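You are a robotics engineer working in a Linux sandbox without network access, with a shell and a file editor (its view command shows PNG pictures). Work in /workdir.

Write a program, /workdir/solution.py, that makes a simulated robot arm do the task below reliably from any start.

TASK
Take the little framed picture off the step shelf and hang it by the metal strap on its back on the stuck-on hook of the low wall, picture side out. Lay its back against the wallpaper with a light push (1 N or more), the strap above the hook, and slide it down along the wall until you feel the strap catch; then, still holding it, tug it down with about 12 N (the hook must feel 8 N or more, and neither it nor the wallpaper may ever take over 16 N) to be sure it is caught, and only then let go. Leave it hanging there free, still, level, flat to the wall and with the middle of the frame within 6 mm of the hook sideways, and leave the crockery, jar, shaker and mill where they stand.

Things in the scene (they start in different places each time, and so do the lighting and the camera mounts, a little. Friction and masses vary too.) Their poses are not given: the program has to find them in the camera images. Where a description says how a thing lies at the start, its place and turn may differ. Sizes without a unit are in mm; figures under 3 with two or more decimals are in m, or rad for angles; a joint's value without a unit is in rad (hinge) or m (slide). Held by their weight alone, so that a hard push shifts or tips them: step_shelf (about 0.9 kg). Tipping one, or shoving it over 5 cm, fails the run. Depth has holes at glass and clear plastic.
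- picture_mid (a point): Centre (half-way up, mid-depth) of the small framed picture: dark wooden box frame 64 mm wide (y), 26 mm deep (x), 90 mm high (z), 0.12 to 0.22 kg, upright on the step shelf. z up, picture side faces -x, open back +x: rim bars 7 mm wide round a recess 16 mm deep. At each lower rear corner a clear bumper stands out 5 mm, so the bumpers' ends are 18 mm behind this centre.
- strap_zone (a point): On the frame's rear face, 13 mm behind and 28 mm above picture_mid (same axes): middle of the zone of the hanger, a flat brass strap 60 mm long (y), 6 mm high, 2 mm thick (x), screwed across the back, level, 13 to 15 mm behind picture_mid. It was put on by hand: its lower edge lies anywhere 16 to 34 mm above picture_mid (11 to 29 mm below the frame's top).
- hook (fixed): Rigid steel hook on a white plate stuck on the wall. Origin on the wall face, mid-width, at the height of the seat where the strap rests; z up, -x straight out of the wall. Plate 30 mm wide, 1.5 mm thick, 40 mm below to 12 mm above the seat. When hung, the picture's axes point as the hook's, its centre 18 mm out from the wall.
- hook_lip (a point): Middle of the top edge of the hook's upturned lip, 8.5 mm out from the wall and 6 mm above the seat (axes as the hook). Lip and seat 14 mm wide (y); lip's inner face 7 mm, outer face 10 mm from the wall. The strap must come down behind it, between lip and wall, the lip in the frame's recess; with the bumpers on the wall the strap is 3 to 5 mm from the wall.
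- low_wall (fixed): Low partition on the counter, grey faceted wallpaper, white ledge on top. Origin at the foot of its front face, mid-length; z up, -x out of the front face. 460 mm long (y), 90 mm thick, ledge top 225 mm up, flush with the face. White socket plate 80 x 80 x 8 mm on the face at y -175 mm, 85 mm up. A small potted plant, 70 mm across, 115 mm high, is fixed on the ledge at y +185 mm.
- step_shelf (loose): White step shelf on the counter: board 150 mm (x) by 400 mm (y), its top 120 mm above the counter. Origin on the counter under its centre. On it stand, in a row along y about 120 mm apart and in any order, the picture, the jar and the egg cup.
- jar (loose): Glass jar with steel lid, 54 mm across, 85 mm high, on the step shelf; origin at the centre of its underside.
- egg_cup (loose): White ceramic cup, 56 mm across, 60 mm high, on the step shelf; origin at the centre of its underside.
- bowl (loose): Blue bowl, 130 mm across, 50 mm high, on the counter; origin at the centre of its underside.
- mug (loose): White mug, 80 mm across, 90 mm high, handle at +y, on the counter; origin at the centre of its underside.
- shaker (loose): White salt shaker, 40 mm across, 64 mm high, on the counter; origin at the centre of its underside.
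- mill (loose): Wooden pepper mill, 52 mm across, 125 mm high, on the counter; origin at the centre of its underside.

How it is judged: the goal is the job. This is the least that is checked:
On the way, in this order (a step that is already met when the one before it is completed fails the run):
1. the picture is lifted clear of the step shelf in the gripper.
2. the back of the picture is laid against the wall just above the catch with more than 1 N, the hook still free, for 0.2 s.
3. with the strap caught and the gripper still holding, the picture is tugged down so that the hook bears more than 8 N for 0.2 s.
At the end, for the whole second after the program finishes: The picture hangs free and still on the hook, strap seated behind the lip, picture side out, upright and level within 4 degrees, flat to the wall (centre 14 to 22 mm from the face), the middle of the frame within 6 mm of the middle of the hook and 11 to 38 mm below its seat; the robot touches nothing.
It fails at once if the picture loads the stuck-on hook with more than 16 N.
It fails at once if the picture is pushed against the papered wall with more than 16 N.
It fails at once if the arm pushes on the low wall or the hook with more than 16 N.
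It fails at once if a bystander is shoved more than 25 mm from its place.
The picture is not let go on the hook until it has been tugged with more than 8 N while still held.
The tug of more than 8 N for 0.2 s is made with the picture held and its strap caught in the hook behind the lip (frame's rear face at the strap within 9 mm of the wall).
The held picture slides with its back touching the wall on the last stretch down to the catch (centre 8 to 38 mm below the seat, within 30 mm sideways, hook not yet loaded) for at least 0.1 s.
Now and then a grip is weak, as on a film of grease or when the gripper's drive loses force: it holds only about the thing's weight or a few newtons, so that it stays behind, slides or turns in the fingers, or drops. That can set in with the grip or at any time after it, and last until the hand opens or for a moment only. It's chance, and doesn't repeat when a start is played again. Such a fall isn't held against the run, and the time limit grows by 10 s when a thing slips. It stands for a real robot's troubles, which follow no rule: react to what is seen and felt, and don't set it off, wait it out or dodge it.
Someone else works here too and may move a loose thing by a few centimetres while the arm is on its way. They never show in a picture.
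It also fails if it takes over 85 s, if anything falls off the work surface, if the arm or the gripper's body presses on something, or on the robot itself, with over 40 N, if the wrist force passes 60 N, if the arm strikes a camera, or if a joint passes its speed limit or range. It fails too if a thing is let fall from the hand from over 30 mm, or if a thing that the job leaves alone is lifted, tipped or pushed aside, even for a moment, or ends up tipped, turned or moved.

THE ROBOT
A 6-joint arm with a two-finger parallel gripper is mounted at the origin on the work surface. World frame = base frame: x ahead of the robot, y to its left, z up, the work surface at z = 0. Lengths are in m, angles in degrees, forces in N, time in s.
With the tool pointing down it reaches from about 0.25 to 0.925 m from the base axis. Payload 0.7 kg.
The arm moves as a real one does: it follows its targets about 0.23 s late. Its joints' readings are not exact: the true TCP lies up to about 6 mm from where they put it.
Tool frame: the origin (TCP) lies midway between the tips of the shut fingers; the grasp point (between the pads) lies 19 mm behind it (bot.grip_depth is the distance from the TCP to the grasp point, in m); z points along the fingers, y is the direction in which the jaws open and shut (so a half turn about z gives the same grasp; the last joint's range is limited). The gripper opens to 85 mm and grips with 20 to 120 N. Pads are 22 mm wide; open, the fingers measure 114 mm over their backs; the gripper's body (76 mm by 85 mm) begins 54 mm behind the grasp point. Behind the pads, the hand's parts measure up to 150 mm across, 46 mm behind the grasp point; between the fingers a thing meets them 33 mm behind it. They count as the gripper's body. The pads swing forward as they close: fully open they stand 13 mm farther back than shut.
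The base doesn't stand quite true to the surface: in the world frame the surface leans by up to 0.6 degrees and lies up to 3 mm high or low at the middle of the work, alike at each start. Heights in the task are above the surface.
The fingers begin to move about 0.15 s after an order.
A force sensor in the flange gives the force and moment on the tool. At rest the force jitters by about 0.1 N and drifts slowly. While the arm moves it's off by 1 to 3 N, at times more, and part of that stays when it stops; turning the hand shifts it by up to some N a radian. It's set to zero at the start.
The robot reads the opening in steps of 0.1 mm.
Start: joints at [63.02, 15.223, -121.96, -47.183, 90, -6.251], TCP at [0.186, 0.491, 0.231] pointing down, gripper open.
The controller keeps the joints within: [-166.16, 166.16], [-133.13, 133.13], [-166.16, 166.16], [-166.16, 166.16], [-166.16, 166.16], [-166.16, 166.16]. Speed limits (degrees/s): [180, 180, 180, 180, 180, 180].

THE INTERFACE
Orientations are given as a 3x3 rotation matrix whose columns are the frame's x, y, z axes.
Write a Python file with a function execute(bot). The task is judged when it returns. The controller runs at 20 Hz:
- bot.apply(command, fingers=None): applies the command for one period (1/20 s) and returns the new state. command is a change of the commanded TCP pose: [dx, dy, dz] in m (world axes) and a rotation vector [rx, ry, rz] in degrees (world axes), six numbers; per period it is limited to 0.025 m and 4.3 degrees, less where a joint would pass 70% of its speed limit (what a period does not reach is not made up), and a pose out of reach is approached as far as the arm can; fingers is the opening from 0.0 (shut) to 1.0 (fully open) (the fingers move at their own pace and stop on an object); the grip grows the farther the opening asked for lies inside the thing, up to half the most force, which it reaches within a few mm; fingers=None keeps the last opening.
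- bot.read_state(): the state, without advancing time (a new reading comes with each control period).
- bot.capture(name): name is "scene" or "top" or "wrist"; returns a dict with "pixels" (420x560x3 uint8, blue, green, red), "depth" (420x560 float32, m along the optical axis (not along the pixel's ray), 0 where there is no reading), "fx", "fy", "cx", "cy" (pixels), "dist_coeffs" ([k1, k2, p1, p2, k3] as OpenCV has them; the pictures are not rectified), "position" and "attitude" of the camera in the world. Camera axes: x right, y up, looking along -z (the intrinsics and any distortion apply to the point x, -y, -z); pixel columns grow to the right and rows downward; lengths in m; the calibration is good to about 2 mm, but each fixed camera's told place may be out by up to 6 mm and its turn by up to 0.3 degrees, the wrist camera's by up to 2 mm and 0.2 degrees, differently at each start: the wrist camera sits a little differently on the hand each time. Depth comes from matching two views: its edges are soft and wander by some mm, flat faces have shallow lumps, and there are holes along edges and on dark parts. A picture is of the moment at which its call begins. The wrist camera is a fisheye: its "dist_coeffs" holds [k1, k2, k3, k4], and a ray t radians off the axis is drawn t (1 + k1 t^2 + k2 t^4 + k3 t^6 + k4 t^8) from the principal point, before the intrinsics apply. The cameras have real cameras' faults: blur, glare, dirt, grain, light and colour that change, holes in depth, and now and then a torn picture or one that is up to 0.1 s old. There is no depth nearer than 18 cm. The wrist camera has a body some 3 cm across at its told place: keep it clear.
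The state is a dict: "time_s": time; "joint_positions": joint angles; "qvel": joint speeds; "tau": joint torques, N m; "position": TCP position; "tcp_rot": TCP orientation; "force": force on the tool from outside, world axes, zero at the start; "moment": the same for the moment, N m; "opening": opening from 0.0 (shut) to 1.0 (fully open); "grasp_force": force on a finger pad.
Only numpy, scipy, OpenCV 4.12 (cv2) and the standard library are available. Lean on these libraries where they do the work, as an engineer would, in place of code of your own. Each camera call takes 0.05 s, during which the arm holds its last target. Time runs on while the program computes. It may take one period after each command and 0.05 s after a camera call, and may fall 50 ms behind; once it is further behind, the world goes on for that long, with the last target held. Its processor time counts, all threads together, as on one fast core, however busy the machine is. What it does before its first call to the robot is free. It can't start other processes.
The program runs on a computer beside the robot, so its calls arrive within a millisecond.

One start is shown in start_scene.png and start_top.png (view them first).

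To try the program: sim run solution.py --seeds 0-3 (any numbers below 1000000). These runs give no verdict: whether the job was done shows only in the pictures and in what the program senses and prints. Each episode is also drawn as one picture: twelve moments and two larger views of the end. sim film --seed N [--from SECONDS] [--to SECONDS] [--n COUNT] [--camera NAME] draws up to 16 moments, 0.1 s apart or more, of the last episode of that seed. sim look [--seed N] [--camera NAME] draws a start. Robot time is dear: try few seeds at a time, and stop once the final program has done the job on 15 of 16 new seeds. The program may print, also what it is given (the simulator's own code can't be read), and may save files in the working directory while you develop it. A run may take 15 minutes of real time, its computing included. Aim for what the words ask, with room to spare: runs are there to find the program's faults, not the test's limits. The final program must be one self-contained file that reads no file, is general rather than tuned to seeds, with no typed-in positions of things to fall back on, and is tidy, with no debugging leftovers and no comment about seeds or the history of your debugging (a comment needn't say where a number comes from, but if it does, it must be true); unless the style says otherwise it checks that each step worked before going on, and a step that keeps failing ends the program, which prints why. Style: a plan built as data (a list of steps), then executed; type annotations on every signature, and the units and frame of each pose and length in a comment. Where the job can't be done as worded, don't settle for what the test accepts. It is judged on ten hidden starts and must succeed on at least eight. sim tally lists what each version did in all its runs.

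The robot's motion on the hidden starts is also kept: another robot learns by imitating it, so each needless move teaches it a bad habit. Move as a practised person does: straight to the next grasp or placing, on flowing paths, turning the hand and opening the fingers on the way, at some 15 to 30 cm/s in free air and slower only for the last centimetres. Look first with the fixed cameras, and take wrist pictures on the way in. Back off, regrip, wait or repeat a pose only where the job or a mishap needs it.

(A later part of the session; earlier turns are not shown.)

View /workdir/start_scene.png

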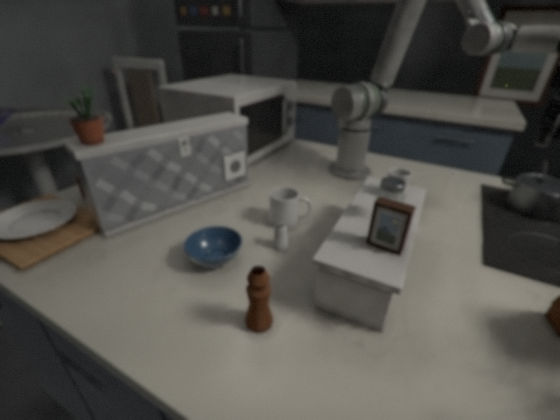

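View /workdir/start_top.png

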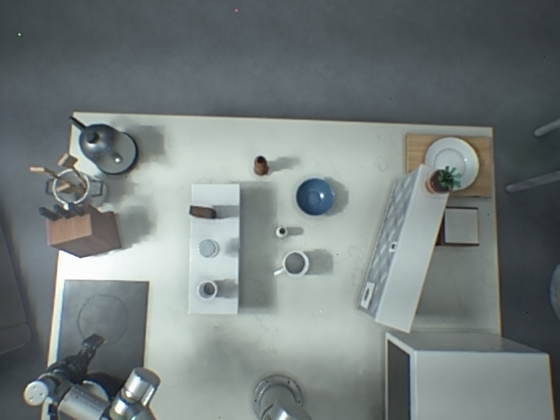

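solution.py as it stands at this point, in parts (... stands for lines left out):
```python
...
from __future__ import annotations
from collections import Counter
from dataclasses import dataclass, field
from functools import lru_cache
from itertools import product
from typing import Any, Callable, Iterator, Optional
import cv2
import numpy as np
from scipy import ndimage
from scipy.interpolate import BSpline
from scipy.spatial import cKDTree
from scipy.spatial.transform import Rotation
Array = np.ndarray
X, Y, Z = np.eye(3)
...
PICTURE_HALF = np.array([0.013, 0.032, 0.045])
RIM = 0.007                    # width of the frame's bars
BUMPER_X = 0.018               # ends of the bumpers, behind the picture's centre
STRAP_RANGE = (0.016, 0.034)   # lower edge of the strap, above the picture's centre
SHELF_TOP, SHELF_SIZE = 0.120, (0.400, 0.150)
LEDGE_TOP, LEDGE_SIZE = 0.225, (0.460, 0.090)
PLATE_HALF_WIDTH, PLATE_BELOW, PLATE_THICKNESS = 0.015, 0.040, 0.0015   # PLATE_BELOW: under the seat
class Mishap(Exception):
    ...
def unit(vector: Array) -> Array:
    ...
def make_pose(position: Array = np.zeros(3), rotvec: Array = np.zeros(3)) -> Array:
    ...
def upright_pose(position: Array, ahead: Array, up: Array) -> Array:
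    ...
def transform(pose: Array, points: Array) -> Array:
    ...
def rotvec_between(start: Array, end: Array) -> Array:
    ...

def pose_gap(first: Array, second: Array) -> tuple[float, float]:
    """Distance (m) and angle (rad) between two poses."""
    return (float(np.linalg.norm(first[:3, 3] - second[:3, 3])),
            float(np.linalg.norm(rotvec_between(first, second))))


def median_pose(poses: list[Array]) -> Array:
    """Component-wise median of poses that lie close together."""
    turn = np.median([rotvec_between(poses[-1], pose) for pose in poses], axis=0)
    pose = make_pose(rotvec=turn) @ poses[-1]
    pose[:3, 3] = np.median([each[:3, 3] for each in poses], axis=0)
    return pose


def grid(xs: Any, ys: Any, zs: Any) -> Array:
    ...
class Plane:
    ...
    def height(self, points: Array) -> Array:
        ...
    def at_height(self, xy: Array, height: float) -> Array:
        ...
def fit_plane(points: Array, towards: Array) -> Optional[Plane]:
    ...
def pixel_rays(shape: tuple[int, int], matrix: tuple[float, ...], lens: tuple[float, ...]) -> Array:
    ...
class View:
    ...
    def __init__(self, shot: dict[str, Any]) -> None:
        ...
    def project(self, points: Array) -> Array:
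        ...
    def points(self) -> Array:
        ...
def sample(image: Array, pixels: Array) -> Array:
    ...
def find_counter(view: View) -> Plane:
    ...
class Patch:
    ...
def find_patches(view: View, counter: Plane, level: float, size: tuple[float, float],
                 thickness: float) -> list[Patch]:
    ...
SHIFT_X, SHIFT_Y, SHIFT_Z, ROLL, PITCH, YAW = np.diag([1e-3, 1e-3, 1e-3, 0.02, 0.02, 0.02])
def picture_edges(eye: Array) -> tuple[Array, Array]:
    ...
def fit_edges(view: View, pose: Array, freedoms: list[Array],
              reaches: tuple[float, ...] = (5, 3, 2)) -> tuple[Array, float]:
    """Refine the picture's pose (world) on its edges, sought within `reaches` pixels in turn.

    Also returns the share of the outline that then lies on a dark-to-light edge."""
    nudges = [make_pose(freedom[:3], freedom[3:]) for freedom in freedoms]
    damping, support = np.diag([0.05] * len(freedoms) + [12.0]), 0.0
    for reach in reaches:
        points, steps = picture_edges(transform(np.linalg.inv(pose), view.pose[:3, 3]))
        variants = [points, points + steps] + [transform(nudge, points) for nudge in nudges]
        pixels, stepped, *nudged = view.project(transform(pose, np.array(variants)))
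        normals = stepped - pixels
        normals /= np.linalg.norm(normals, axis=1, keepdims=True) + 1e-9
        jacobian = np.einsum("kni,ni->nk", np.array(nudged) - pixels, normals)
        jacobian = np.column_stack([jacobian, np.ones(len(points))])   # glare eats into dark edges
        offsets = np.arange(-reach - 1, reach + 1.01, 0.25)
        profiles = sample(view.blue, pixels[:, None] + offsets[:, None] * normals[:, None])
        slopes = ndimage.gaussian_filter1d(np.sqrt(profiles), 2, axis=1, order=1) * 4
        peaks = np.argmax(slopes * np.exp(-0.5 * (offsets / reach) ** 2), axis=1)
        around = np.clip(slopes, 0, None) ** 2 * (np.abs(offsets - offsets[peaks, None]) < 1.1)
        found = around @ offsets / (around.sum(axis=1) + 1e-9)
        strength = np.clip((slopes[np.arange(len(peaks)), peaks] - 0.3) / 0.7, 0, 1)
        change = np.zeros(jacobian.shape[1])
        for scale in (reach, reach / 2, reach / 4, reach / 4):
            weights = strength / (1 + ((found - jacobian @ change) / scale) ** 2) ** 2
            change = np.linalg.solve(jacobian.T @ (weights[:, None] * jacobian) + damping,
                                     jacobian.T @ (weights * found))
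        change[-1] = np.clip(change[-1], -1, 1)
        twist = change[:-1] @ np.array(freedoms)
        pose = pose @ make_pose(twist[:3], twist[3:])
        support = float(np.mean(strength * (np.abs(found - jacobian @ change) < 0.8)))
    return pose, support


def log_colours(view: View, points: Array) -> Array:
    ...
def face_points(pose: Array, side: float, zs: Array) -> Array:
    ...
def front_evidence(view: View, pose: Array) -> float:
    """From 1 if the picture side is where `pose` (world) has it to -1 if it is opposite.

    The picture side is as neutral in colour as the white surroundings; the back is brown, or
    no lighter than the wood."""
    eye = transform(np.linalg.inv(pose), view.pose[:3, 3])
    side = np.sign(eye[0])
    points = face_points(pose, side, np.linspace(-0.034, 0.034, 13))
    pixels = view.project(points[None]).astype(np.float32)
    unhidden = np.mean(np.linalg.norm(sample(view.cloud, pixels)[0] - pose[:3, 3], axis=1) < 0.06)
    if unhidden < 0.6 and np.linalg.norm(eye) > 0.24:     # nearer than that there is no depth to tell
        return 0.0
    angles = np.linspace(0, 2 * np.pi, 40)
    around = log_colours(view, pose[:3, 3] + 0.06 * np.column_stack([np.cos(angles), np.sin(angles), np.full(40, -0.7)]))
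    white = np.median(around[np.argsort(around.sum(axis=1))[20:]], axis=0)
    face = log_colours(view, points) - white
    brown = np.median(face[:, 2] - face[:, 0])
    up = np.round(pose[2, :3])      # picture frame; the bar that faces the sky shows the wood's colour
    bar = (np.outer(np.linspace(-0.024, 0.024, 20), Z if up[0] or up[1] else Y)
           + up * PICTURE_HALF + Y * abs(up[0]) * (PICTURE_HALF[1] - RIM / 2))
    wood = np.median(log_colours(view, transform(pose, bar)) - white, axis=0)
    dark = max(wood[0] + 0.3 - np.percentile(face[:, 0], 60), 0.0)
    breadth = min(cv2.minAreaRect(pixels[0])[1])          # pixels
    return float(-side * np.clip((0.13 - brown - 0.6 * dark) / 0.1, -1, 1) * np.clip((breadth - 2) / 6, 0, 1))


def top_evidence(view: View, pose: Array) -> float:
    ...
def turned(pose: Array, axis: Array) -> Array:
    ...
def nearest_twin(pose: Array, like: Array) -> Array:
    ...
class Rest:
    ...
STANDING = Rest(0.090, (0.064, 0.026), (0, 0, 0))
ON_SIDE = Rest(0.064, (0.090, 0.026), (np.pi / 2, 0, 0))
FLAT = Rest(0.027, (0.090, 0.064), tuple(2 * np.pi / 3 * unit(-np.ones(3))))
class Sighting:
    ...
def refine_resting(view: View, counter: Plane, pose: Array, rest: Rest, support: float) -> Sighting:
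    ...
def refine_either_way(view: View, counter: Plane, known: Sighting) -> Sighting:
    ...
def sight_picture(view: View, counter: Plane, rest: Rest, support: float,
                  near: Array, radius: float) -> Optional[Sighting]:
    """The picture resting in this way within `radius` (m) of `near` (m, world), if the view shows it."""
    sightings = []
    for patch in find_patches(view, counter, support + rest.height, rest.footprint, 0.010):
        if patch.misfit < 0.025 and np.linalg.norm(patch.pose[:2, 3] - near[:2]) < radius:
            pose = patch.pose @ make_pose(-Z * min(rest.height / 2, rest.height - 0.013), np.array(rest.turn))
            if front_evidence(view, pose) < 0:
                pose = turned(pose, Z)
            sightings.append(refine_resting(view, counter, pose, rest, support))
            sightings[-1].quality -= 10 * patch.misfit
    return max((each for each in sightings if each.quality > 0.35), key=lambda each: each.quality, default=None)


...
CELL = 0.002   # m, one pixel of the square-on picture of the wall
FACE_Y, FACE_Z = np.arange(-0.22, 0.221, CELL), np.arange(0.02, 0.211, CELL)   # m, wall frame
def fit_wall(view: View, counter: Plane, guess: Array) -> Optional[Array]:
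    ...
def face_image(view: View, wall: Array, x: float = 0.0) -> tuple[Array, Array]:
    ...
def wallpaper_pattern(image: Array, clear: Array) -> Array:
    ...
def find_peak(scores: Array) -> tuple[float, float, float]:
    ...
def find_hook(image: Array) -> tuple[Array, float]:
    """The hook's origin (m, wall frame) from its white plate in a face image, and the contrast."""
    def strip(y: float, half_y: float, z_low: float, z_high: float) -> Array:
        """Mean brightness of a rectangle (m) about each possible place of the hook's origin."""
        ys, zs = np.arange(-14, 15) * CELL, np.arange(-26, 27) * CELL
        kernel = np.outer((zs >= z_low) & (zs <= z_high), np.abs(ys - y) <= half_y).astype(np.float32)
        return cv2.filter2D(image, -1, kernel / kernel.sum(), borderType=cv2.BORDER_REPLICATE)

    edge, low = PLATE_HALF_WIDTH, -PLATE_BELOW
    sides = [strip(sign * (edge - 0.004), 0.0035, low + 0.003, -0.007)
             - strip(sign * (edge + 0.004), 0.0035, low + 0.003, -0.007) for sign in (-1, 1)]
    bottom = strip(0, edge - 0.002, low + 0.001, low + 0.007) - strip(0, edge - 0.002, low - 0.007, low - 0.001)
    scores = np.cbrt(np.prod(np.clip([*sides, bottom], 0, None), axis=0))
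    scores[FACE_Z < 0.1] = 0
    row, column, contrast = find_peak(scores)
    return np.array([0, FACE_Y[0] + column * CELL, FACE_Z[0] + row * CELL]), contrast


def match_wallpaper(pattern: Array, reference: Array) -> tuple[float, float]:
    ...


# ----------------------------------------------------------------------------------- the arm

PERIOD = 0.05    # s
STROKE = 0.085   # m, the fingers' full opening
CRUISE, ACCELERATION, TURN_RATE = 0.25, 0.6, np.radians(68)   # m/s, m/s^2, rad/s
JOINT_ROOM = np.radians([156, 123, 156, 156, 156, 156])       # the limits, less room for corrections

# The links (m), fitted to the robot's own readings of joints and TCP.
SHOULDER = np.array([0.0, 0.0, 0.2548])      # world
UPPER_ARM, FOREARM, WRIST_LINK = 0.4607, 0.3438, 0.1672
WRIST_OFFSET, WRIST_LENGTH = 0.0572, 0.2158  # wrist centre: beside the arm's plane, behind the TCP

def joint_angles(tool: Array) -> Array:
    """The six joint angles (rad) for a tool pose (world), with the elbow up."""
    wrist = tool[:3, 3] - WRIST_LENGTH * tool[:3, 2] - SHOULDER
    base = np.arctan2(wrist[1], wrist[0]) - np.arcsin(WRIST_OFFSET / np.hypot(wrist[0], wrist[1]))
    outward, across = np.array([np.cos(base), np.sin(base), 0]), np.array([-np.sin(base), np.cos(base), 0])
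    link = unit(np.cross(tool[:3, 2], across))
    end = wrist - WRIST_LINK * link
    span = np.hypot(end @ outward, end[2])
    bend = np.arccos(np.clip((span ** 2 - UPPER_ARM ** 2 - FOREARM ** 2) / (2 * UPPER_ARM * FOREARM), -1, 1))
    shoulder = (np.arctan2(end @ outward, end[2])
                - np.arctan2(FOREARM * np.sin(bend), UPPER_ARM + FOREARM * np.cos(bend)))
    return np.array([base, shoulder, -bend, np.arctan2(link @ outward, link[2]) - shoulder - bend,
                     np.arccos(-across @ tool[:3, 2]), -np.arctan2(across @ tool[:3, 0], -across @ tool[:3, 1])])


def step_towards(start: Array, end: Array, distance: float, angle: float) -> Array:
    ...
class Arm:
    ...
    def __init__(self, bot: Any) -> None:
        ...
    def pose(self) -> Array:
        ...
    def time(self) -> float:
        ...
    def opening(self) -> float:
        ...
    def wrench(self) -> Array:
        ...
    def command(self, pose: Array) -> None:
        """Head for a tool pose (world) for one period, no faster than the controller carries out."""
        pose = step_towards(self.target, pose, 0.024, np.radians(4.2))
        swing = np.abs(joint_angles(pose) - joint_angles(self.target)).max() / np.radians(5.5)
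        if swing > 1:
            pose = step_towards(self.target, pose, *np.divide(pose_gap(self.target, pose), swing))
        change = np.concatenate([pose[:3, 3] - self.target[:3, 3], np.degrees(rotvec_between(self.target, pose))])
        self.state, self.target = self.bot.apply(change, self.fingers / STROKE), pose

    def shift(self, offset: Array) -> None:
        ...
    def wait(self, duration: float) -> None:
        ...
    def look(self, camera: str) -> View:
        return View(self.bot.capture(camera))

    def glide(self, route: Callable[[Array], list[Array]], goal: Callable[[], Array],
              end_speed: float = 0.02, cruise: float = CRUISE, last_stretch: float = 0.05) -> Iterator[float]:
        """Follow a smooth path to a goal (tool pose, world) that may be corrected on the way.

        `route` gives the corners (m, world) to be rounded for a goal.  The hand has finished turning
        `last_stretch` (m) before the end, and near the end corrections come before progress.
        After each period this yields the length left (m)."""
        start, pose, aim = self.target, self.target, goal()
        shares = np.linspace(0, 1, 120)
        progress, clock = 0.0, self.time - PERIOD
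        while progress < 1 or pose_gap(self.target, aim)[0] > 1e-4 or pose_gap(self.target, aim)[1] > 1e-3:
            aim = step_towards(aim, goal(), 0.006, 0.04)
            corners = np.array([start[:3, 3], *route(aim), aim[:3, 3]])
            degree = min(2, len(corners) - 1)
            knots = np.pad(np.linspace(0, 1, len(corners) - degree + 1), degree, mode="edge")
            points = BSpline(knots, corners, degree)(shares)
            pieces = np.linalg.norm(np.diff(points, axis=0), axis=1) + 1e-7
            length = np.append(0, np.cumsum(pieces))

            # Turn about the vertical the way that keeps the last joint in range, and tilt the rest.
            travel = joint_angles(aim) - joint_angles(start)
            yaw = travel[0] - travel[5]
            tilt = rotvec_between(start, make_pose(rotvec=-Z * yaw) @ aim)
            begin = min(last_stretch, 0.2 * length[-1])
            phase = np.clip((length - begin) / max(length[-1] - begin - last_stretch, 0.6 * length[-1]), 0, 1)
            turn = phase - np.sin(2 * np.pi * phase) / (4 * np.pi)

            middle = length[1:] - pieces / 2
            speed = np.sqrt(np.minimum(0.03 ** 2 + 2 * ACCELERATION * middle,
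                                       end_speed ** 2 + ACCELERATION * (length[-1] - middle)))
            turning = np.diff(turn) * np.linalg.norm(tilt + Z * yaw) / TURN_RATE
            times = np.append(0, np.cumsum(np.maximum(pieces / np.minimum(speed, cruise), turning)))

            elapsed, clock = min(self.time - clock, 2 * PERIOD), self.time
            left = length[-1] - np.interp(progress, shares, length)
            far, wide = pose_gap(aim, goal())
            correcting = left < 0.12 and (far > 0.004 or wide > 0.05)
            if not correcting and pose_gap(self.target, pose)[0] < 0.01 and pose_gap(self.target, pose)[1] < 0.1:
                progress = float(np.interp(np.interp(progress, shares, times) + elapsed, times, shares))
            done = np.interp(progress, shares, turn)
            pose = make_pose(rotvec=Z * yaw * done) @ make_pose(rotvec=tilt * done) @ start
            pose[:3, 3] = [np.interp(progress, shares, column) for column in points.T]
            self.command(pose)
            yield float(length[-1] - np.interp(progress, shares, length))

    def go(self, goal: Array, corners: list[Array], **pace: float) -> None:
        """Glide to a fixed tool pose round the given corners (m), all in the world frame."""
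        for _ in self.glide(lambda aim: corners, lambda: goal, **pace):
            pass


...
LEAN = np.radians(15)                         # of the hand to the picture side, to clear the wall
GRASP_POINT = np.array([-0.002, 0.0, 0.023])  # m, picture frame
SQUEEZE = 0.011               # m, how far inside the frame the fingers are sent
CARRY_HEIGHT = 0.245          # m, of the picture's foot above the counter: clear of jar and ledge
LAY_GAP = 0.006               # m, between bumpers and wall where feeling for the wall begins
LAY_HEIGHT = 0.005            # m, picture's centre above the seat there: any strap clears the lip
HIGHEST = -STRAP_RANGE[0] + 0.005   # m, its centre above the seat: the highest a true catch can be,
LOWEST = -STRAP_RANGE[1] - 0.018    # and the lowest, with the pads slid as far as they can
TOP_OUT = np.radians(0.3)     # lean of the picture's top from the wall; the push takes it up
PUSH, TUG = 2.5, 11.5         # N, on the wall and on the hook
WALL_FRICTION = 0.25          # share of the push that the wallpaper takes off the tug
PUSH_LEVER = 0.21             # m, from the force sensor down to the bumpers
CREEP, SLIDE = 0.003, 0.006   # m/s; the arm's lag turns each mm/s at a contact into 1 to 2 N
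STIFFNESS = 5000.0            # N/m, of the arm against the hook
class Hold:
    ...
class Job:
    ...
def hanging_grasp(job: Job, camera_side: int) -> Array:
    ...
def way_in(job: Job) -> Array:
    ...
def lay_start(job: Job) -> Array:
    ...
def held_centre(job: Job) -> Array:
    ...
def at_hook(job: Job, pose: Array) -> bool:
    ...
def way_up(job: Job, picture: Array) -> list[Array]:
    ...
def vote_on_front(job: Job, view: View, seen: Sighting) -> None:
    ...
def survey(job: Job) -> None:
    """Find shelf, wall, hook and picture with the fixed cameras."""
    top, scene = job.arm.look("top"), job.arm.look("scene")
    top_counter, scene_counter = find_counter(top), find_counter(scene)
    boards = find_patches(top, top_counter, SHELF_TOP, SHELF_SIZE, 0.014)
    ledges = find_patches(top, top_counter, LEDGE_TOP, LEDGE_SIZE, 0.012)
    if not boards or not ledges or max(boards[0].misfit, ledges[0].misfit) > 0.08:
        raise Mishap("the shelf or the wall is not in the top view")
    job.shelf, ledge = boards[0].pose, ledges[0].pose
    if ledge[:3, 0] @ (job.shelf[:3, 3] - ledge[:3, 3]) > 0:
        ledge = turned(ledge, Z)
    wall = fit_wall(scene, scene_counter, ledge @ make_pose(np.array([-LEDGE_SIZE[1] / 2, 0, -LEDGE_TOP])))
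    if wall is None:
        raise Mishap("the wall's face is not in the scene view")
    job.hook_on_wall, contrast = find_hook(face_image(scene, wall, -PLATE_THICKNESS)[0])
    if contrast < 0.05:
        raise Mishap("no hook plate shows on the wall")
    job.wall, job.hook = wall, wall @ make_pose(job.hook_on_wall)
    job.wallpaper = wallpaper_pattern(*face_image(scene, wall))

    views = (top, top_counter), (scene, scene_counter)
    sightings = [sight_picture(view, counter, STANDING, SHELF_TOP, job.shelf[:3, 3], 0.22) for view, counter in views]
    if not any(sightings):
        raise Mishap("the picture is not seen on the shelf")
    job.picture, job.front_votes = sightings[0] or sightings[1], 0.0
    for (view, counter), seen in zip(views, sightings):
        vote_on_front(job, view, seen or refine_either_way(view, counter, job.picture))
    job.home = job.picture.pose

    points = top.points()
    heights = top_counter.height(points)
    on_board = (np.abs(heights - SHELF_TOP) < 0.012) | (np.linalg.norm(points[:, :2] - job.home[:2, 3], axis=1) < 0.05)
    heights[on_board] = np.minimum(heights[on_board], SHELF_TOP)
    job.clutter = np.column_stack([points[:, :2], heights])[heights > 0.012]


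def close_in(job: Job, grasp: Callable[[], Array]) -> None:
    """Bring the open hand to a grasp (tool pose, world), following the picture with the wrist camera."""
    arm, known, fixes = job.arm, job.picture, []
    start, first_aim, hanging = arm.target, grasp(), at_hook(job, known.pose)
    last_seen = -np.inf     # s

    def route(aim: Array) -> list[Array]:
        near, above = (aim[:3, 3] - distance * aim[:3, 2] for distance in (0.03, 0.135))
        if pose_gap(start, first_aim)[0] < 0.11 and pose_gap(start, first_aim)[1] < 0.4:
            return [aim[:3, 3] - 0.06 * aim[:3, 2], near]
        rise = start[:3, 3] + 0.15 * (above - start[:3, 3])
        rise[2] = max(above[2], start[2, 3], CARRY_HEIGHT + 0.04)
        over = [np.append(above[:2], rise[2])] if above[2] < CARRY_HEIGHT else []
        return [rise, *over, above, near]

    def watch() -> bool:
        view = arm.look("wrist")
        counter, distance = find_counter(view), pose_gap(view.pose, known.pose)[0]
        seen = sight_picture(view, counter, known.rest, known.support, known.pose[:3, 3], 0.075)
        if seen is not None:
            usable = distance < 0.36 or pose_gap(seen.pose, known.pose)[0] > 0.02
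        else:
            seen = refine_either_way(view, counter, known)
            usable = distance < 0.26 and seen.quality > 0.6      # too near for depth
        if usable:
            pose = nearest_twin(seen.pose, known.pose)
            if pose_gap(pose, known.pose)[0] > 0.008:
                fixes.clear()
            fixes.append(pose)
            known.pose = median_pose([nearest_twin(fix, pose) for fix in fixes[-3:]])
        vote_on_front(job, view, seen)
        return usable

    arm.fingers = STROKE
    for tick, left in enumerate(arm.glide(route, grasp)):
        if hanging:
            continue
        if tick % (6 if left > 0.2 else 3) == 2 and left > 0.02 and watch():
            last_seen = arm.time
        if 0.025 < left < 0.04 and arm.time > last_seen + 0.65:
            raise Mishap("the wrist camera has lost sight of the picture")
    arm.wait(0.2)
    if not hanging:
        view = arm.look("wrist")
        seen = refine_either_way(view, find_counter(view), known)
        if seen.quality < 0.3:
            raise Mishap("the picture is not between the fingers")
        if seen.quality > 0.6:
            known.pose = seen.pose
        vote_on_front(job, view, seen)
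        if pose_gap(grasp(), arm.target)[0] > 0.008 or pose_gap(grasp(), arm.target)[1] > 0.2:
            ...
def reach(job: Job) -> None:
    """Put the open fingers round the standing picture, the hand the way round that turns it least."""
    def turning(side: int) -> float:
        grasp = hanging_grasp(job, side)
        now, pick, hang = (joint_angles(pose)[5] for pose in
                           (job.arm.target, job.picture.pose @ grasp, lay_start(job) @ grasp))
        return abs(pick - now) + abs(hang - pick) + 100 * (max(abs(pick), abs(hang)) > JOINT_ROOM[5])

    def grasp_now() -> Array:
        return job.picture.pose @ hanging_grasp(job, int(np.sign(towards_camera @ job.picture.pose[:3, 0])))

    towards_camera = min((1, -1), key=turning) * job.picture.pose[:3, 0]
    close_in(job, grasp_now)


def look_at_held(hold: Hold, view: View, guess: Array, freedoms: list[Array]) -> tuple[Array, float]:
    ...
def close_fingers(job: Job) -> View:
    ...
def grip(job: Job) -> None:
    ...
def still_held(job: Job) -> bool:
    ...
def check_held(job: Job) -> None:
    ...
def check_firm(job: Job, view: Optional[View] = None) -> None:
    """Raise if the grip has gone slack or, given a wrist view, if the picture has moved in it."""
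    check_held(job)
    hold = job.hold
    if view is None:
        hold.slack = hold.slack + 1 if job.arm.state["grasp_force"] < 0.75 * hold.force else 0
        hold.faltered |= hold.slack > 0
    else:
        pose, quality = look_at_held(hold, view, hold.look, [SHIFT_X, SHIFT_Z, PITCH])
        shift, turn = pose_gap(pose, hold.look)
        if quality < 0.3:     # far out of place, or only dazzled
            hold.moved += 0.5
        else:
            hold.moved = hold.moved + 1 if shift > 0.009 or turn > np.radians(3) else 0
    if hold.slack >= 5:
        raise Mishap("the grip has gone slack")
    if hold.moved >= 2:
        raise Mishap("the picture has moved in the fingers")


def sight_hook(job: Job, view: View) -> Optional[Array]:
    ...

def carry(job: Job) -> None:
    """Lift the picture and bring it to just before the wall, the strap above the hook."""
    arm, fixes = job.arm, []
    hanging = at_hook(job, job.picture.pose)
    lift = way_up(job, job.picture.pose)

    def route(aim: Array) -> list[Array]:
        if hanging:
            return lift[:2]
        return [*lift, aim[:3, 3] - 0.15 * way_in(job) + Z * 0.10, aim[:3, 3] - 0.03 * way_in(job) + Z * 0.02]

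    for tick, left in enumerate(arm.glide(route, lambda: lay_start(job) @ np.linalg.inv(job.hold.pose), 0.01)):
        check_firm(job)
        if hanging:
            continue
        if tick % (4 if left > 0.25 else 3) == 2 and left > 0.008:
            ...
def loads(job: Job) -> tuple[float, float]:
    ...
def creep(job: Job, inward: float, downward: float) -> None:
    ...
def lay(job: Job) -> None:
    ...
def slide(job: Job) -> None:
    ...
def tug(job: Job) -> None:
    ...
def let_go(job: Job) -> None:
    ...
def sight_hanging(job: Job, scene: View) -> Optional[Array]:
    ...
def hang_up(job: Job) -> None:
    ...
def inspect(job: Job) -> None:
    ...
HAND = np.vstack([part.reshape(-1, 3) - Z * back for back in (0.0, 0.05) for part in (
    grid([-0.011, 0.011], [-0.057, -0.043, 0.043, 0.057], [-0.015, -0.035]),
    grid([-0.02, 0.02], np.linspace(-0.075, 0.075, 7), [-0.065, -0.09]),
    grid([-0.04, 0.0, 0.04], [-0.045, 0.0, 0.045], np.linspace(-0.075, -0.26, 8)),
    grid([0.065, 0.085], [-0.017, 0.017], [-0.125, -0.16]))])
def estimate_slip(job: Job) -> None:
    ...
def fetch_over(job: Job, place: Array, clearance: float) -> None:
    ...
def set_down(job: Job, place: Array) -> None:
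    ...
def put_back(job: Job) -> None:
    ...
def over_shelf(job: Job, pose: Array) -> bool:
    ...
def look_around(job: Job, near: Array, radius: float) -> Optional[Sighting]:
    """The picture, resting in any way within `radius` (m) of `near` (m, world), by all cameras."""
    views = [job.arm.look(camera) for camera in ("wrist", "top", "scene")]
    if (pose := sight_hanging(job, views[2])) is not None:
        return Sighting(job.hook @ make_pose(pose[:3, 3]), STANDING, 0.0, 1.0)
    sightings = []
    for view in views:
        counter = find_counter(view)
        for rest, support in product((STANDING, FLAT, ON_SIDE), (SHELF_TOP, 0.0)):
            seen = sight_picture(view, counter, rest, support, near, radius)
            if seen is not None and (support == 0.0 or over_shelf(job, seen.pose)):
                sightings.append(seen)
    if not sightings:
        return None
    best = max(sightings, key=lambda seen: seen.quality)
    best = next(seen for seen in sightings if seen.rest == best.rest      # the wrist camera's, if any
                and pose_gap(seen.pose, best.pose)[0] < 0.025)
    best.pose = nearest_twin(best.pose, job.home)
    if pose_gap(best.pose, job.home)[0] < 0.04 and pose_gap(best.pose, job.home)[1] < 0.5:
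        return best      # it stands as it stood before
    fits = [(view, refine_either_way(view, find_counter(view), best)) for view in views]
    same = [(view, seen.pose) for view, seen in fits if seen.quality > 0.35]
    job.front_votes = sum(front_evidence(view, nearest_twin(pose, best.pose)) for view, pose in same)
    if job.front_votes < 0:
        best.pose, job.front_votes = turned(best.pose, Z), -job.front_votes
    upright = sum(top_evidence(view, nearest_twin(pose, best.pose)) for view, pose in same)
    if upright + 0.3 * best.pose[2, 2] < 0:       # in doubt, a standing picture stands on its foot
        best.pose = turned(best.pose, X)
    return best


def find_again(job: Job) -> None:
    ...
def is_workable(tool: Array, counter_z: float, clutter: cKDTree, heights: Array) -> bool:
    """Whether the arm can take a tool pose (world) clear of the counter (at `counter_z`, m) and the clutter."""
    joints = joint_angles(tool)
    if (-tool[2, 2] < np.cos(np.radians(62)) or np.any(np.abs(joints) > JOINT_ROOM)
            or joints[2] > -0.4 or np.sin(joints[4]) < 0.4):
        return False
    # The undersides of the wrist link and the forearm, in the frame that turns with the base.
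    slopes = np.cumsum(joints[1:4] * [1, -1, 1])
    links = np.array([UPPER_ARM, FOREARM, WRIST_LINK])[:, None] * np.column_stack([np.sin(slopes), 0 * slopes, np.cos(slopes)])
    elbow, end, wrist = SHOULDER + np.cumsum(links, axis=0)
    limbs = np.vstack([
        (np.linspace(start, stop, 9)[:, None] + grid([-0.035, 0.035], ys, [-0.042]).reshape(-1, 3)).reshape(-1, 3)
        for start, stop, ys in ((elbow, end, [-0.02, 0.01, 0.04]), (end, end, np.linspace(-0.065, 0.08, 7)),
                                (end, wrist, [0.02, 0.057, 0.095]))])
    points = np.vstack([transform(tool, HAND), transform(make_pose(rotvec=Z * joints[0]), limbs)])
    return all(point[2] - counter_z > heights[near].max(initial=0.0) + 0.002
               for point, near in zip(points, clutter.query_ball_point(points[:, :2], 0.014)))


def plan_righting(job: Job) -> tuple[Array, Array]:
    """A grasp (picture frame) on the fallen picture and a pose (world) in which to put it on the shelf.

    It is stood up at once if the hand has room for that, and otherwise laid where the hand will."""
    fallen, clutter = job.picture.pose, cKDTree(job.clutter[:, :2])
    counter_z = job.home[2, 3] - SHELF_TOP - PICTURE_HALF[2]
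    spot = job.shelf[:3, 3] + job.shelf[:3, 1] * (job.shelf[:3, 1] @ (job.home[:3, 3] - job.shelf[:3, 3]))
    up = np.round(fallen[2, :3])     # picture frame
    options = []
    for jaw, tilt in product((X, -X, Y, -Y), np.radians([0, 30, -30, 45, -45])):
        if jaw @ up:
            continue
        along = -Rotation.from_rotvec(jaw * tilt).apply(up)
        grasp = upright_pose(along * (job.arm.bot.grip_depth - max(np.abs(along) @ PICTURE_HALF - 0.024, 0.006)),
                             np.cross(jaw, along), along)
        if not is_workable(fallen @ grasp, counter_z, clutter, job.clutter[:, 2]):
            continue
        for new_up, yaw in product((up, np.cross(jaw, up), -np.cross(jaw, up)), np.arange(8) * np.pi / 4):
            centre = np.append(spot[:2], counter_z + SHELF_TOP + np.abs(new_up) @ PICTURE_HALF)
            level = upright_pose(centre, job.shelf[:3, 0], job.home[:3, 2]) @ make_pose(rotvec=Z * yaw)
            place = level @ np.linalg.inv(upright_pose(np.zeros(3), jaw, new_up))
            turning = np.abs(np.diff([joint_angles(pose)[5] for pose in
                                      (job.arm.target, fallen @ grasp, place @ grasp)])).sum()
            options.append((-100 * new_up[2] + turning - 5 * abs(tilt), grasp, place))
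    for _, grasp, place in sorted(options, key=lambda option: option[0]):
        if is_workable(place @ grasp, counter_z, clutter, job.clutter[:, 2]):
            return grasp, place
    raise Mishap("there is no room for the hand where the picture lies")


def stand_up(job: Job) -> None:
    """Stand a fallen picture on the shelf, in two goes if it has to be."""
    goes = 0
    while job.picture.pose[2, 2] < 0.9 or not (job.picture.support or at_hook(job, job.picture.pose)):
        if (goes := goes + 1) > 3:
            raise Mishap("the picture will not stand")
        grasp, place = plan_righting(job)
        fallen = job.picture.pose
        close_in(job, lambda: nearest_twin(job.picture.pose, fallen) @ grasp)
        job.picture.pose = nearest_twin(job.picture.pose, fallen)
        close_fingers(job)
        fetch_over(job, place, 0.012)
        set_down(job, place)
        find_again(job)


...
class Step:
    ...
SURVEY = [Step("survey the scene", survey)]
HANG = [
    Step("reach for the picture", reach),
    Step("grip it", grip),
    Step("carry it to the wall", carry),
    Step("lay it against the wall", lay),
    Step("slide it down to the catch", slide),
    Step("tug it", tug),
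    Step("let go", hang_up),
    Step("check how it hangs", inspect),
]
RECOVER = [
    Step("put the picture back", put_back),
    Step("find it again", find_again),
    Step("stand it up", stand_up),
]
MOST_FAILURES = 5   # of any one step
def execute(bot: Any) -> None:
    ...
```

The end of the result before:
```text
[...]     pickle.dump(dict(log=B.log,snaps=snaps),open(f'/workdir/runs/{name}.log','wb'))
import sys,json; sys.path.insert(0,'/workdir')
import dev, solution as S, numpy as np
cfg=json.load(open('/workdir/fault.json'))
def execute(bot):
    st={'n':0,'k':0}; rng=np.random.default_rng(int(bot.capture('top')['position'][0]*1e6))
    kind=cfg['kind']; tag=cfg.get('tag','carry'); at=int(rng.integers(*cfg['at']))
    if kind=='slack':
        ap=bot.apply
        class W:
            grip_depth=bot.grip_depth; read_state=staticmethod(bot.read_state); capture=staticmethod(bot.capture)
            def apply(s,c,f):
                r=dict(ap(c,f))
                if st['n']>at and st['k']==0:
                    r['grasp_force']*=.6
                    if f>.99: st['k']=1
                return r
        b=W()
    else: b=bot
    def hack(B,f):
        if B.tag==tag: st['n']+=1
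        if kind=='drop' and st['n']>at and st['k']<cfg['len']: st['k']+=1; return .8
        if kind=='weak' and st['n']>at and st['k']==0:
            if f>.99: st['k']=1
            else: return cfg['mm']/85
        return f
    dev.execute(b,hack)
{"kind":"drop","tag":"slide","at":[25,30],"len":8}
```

```bash
cd /workdir && sed -n 298,370p solution.py; awk 'length>110{print FILENAME":"NR": "length}' solution.py; sim tally | tail -20
```

```text
    up = np.round(pose[2, :3])      # picture frame; the bar that faces the sky shows the wood's colour
    bar = (np.outer(np.linspace(-0.024, 0.024, 20), Z if up[0] or up[1] else Y)
           + up * PICTURE_HALF + Y * abs(up[0]) * (PICTURE_HALF[1] - RIM / 2))
    wood = np.median(log_colours(view, transform(pose, bar)) - white, axis=0)
    dark = max(wood[0] + 0.3 - np.percentile(face[:, 0], 60), 0.0)
    breadth = min(cv2.minAreaRect(pixels[0])[1])          # pixels
    return float(-side * np.clip((0.13 - brown - 0.6 * dark) / 0.1, -1, 1) * np.clip((breadth - 2) / 6, 0, 1))


def top_evidence(view: View, pose: Array) -> float:
    """Positive if the picture's top is where `pose` (world) has it, negative if it is opposite.

    From the front the painted sky is bluer than the ground; from behind the strap spans the recess,
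    and the clear bumpers leave holes in the depth."""
    eye = transform(np.linalg.inv(pose), view.pose[:3, 3])
    facing = unit(eye)[0]
    if facing < 0:
        sky, ground = (log_colours(view, face_points(pose, -1, sign * np.linspace(0.016, 0.026, 5)))
                       for sign in (1, -1))
        return float(-facing * np.clip((np.median(sky[:, 0]) - np.median(ground[:, 0])) / 0.3, -1, 1))
    local = transform(np.linalg.inv(pose), view.cloud.reshape(-1, 3))
    local = local[(np.abs(local[:, 0] - 0.013) < 0.007) & (np.abs(local[:, 1]) < 0.018)]
    upper, lower = (np.sum(np.abs(local[:, 2] - z) < 0.010) for z in (0.025, -0.025))
    spots = [grid([0.016], [-0.030, -0.027, 0.027, 0.030], sign * np.array([0.038, 0.041, 0.044]))[:, :, 0]
             for sign in (1, -1)]
    holes = [np.mean(np.isnan(sample(view.depth, view.project(transform(pose, each))))) for each in spots]
    return float(facing * ((upper - lower) / (upper + lower + 10) + holes[1] - holes[0]))


def turned(pose: Array, axis: Array) -> Array:
    """The pose after half a turn about one of its own axes."""
    return pose @ make_pose(rotvec=axis * np.pi)


def nearest_twin(pose: Array, like: Array) -> Array:
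    """Of the four poses in which the frame fills the same space, the one most like `like`."""
    return min([pose] + [turned(pose, axis) for axis in (X, Y, Z)], key=lambda twin: pose_gap(twin, like)[1])


@dataclass(frozen=True)
class Rest:
    """A way for the picture to rest on a level support."""
    height: float                    # m, of its top face above the support
    footprint: tuple[float, float]   # m, of that face, long side first
    turn: tuple[float, float, float]  # rad, rotation vector from the face's axes to the picture's


STANDING = Rest(0.090, (0.064, 0.026), (0, 0, 0))
ON_SIDE = Rest(0.064, (0.090, 0.026), (np.pi / 2, 0, 0))
FLAT = Rest(0.027, (0.090, 0.064), tuple(2 * np.pi / 3 * unit(-np.ones(3))))


@dataclass
class Sighting:
    pose: Array      # world
    rest: Rest
    support: float   # m, height above the counter of what it rests on
    quality: float   # share of the outline found in the picture, less the misfit of its size


def refine_resting(view: View, counter: Plane, pose: Array, rest: Rest, support: float) -> Sighting:
    """Fit a resting picture on its edges from `pose` (world), keeping it level and on its support."""
    vertical = int(np.argmax(np.abs(pose[2, :3])))
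    pose, quality = fit_edges(view, pose, [SHIFT_X, SHIFT_Y, SHIFT_Z, (ROLL, PITCH, YAW)[vertical]], (3, 2))
    axis = pose[:3, vertical] * np.sign(pose[2, vertical])
    level = make_pose(rotvec=np.cross(axis, counter.normal)) @ pose
    eye, height = view.pose[:3, 3], support + rest.height - PICTURE_HALF[vertical]
    ray = pose[:3, 3] - eye       # the edges fix this direction well, and the support fixes the distance
    level[:3, 3] = eye + ray * (height - counter.height(eye)) / (ray @ counter.normal)
    return Sighting(level, rest, support, quality)


def refine_either_way(view: View, counter: Plane, known: Sighting) -> Sighting:
solution.py:294: 121
solution.py:389: 112
solution.py:453: 112
solution.py:495: 113
solution.py:543: 114
solution.py:594: 113
solution.py:732: 118
solution.py:742: 119
solution.py:902: 111
solution.py:1162: 112
solution.py:1169: 127
solution.py:1172: 114
solution.py:1193: 113
version 1, grab.py: 1 runs, on seeds 0; peak wrist force 0 N, highest fall 0 mm, largest shift of a thing to be left alone 0 mm
version 2, grab.py: 7 runs, on seeds 1-7; peak wrist force 0 N, highest fall 0 mm, largest shift of a thing to be left alone 0 mm
version 3, ex.py: 2 runs, on seeds 2-3; peak wrist force 15 N, highest fall 0 mm, largest shift of a thing to be left alone 0 mm
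version 4, dev.py: 4 runs, on seeds 0-3; peak wrist force 16 N, highest fall 0 mm, largest shift of a thing to be left alone 0 mm
version 5, dev_pull.py: 8 runs, on seeds 4-11; peak wrist force 17 N, highest fall 0 mm, largest shift of a thing to be left alone 0 mm
version 6, dev.py: 4 runs, on seeds 12-15; peak wrist force 18 N, highest fall 0 mm, largest shift of a thing to be left alone 0 mm
version 7, dev_fault.py: 12 runs, on seeds 14-25; peak wrist force 74 N, highest fall 208 mm, largest shift of a thing to be left alone 25 mm
version 8, dev_fault.py: 4 runs, on seeds 26-29; peak wrist force 14 N, highest fall 87 mm, largest shift of a thing to be left alone 0 mm
version 9, dev.py: 8 runs, on seeds 30-37; peak wrist force 16 N, highest fall 3 mm, largest shift of a thing to be left alone 0 mm
The program as it stands hasn't run.
```

```bash
cd /workdir && cp solution.py solution_before_tidy.py && cat > tidy.py <<'EOF'
s=open('solution.py').read()
def rep(a,b):
    global s
    assert s.count(a)==1,(s.count(a),a)
    s=s.replace(a,b)
rep('''    around = log_colours(view, pose[:3, 3] + 0.06 * np.column_stack([np.cos(angles), np.sin(angles), np.full(40, -0.7)]))
''','''    ring = 0.06 * np.column_stack([np.cos(angles), np.sin(angles), np.full(40, -0.7)])   # m, at its foot
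    around = log_colours(view, pose[:3, 3] + ring)
''')
rep('''    return max((each for each in sightings if each.quality > 0.35), key=lambda each: each.quality, default=None)
''','''    best = max(sightings, key=lambda each: each.quality, default=None)
    return best if best is not None and best.quality > 0.35 else None
''')
rep('''    bottom = strip(0, edge - 0.002, low + 0.001, low + 0.007) - strip(0, edge - 0.002, low - 0.007, low - 0.001)
''','''    bottom = (strip(0, edge - 0.002, low + 0.001, low + 0.007)
              - strip(0, edge - 0.002, low - 0.007, low - 0.001))
''')
rep('''    return np.array([base, shoulder, -bend, np.arctan2(link @ outward, link[2]) - shoulder - bend,
                     np.arccos(-across @ tool[:3, 2]), -np.arctan2(across @ tool[:3, 0], -across @ tool[:3, 1])])
''','''    x, y, z = across @ tool[:3, :3]
    return np.array([base, shoulder, -bend, np.arctan2(link @ outward, link[2]) - shoulder - bend,
                     np.arccos(-z), -np.arctan2(x, -y)])
''')
rep('''        change = np.concatenate([pose[:3, 3] - self.target[:3, 3], np.degrees(rotvec_between(self.target, pose))])
''','''        change = np.append(pose[:3, 3] - self.target[:3, 3], np.degrees(rotvec_between(self.target, pose)))
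''')
rep('''            if not correcting and pose_gap(self.target, pose)[0] < 0.01 and pose_gap(self.target, pose)[1] < 0.1:
''','''            if not correcting and is_near(self.target, pose, 0.01, 0.1):
''')
rep('''            far, wide = pose_gap(aim, goal())
            correcting = left < 0.12 and (far > 0.004 or wide > 0.05)
''','''            correcting = left < 0.12 and not is_near(aim, goal(), 0.004, 0.05)
''')
rep('''while progress < 1 or pose_gap(self.target, aim)[0] > 1e-4 or pose_gap(self.target, aim)[1] > 1e-3:''','''while progress < 1 or not is_near(self.target, aim, 1e-4, 1e-3):''')
rep('''def median_pose(''','''def is_near(first: Array, second: Array, distance: float, angle: float) -> bool:
    """Whether two poses are within `distance` (m) and `angle` (rad) of each other."""
    far, wide = pose_gap(first, second)
    return far <= distance and wide <= angle


def median_pose(''')
rep('''if pose_gap(start, first_aim)[0] < 0.11 and pose_gap(start, first_aim)[1] < 0.4:''','''if is_near(start, first_aim, 0.11, 0.4):''')
rep('''if pose_gap(grasp(), arm.target)[0] > 0.008 or pose_gap(grasp(), arm.target)[1] > 0.2:''','''if not is_near(grasp(), arm.target, 0.008, 0.2):''')
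rep('''if pose_gap(best.pose, job.home)[0] < 0.04 and pose_gap(best.pose, job.home)[1] < 0.5:''','''if is_near(best.pose, job.home, 0.04, 0.5):''')
rep('''            shift, turn = pose_gap(pose, hold.look)
''' if False else '''        shift, turn = pose_gap(pose, hold.look)
''','')
rep('''hold.moved = hold.moved + 1 if shift > 0.009 or turn > np.radians(3) else 0''','''hold.moved = 0 if is_near(pose, hold.look, 0.009, np.radians(3)) else hold.moved + 1''')
rep('''    sightings = [sight_picture(view, counter, STANDING, SHELF_TOP, job.shelf[:3, 3], 0.22) for view, counter in views]
''','''    sightings = [sight_picture(view, counter, STANDING, SHELF_TOP, job.shelf[:3, 3], 0.22)
                 for view, counter in views]
''')
rep('''    on_board = (np.abs(heights - SHELF_TOP) < 0.012) | (np.linalg.norm(points[:, :2] - job.home[:2, 3], axis=1) < 0.05)
''','''    on_board = ((np.abs(heights - SHELF_TOP) < 0.012)
                | (np.linalg.norm(points[:, :2] - job.home[:2, 3], axis=1) < 0.05))
''')
rep('''        return [*lift, aim[:3, 3] - 0.15 * way_in(job) + Z * 0.10, aim[:3, 3] - 0.03 * way_in(job) + Z * 0.02]

    for tick, left in enumerate(arm.glide(route, lambda: lay_start(job) @ np.linalg.inv(job.hold.pose), 0.01)):
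''','''        return [*lift, aim[:3, 3] - 0.15 * way_in(job) + Z * 0.10, aim[:3, 3] - 0.03 * way_in(job) + Z * 0.02]

    def goal() -> Array:
        return lay_start(job) @ np.linalg.inv(job.hold.pose)

    for tick, left in enumerate(arm.glide(route, goal, end_speed=0.01)):
''')
rep('''    """Whether the arm can take a tool pose (world) clear of the counter (at `counter_z`, m) and the clutter."""''',
'''    """Whether the arm can take a tool pose (world) clear of the clutter and the counter (`counter_z`, m)."""''')
rep('''    links = np.array([UPPER_ARM, FOREARM, WRIST_LINK])[:, None] * np.column_stack([np.sin(slopes), 0 * slopes, np.cos(slopes)])
    elbow, end, wrist = SHOULDER + np.cumsum(links, axis=0)
    limbs = np.vstack([
        (np.linspace(start, stop, 9)[:, None] + grid([-0.035, 0.035], ys, [-0.042]).reshape(-1, 3)).reshape(-1, 3)
        for start, stop, ys in ((elbow, end, [-0.02, 0.01, 0.04]), (end, end, np.linspace(-0.065, 0.08, 7)),
                                (end, wrist, [0.02, 0.057, 0.095]))])
''','''    links = np.diag([UPPER_ARM, FOREARM, WRIST_LINK]) @ (np.outer(np.sin(slopes), X) + np.outer(np.cos(slopes), Z))
    elbow, end, wrist = SHOULDER + np.cumsum(links, axis=0)
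    limbs = np.vstack([
        (np.linspace(start, stop, 9) + grid([-0.035, 0.035], ys, [-0.042]).reshape(-1, 1, 3)).reshape(-1, 3)
        for start, stop, ys in ((elbow, end, [-0.02, 0.01, 0.04]), (end, end, np.linspace(-0.065, 0.08, 7)),
                                (end, wrist, [0.02, 0.057, 0.095]))])
''')
rep('''    links = np.diag([UPPER_ARM, FOREARM, WRIST_LINK]) @ (np.outer(np.sin(slopes), X) + np.outer(np.cos(slopes), Z))
    elbow, end, wrist = SHOULDER + np.cumsum(links, axis=0)
''','''    directions = np.outer(np.sin(slopes), X) + np.outer(np.cos(slopes), Z)
    elbow, end, wrist = SHOULDER + np.cumsum(np.diag([UPPER_ARM, FOREARM, WRIST_LINK]) @ directions, axis=0)
''')
rep('''        grasp = upright_pose(along * (job.arm.bot.grip_depth - max(np.abs(along) @ PICTURE_HALF - 0.024, 0.006)),
                             np.cross(jaw, along), along)
''','''        short = max(np.abs(along) @ PICTURE_HALF - 0.024, 0.006)     # m, grasp point before the centre
        grasp = upright_pose(along * (job.arm.bot.grip_depth - short), np.cross(jaw, along), along)
''')
rep('''              end_speed: float = 0.02, cruise: float = CRUISE, last_stretch: float = 0.05) -> Iterator[float]:''','''              end_speed: float = 0.02) -> Iterator[float]:''')
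rep('''        `route` gives the corners (m, world) to be rounded for a goal.  The hand has finished turning
        `last_stretch` (m) before the end, and near the end corrections come before progress.
        After each period this yields the length left (m)."""''','''        `route` gives the corners (m, world) to be rounded for a goal.  Near the end, where the speed
        drops to `end_speed` (m/s), corrections come before progress.
        After each period this yields the length left (m)."""''')
s=s.replace('last_stretch','STRAIGHT').replace('np.minimum(speed, cruise)','np.minimum(speed, CRUISE)')
rep('''JOINT_ROOM =''','''STRAIGHT = 0.05  # m, at either end of a path, over which the hand does not turn
JOINT_ROOM =''')
rep('''corners: list[Array], **pace: float) -> None:''','''corners: list[Array], end_speed: float = 0.02) -> None:''')
rep('''lambda: goal, **pace):''','''lambda: goal, end_speed):''')
rep('''damping, support = np.diag([0.05] * len(freedoms) + [12.0]), 0.0''','''damping, share = np.diag([0.05] * len(freedoms) + [12.0]), 0.0''')
rep('''        support = float(np.mean(strength * (np.abs(found - jacobian @ change) < 0.8)))
    return pose, support''','''        share = float(np.mean(strength * (np.abs(found - jacobian @ change) < 0.8)))
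    return pose, share''')
rep('''"""Stand a fallen picture on the shelf, in two goes if it has to be."""''','''"""Stand a fallen picture on the shelf, in up to three goes."""''')
rep('''    def watch() -> bool:
''','''    def watch() -> bool:
        """Correct the picture's pose by a wrist view; says whether the view was good for that."""
''')
rep('''    def route(aim: Array) -> list[Array]:
        near, above''','''    def route(aim: Array) -> list[Array]:
        """Corners (m, world): over the other things, then in along the fingers."""
        near, above''')
rep('''    def route(aim: Array) -> list[Array]:
        if hanging:''','''    def route(aim: Array) -> list[Array]:
        """Corners (m, world): up, across, and down towards the wall."""
        if hanging:''')
rep('''    def turning(side: int) -> float:
''','''    def turning(side: int) -> float:
        """The last joint's travel (rad) over the job; prohibitive if it would leave its range."""
''')
open('solution.py','w').write(s)
EOF
python3 tidy.py && awk 'length>110{print FILENAME":"NR": "length}' solution.py; python3 -c "
import solution as S, solution_before_tidy as O, numpy as np
p=S.turned(S.make_pose(np.array([.4,.1,.3]),np.array([.1,.2,.5])),S.X); print(S.joint_angles(p)-O.joint_angles(p))"; python3 -m pyflakes solution.py 2>&1|head
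```

```text
[0. 0. 0. 0. 0. 0.]
```

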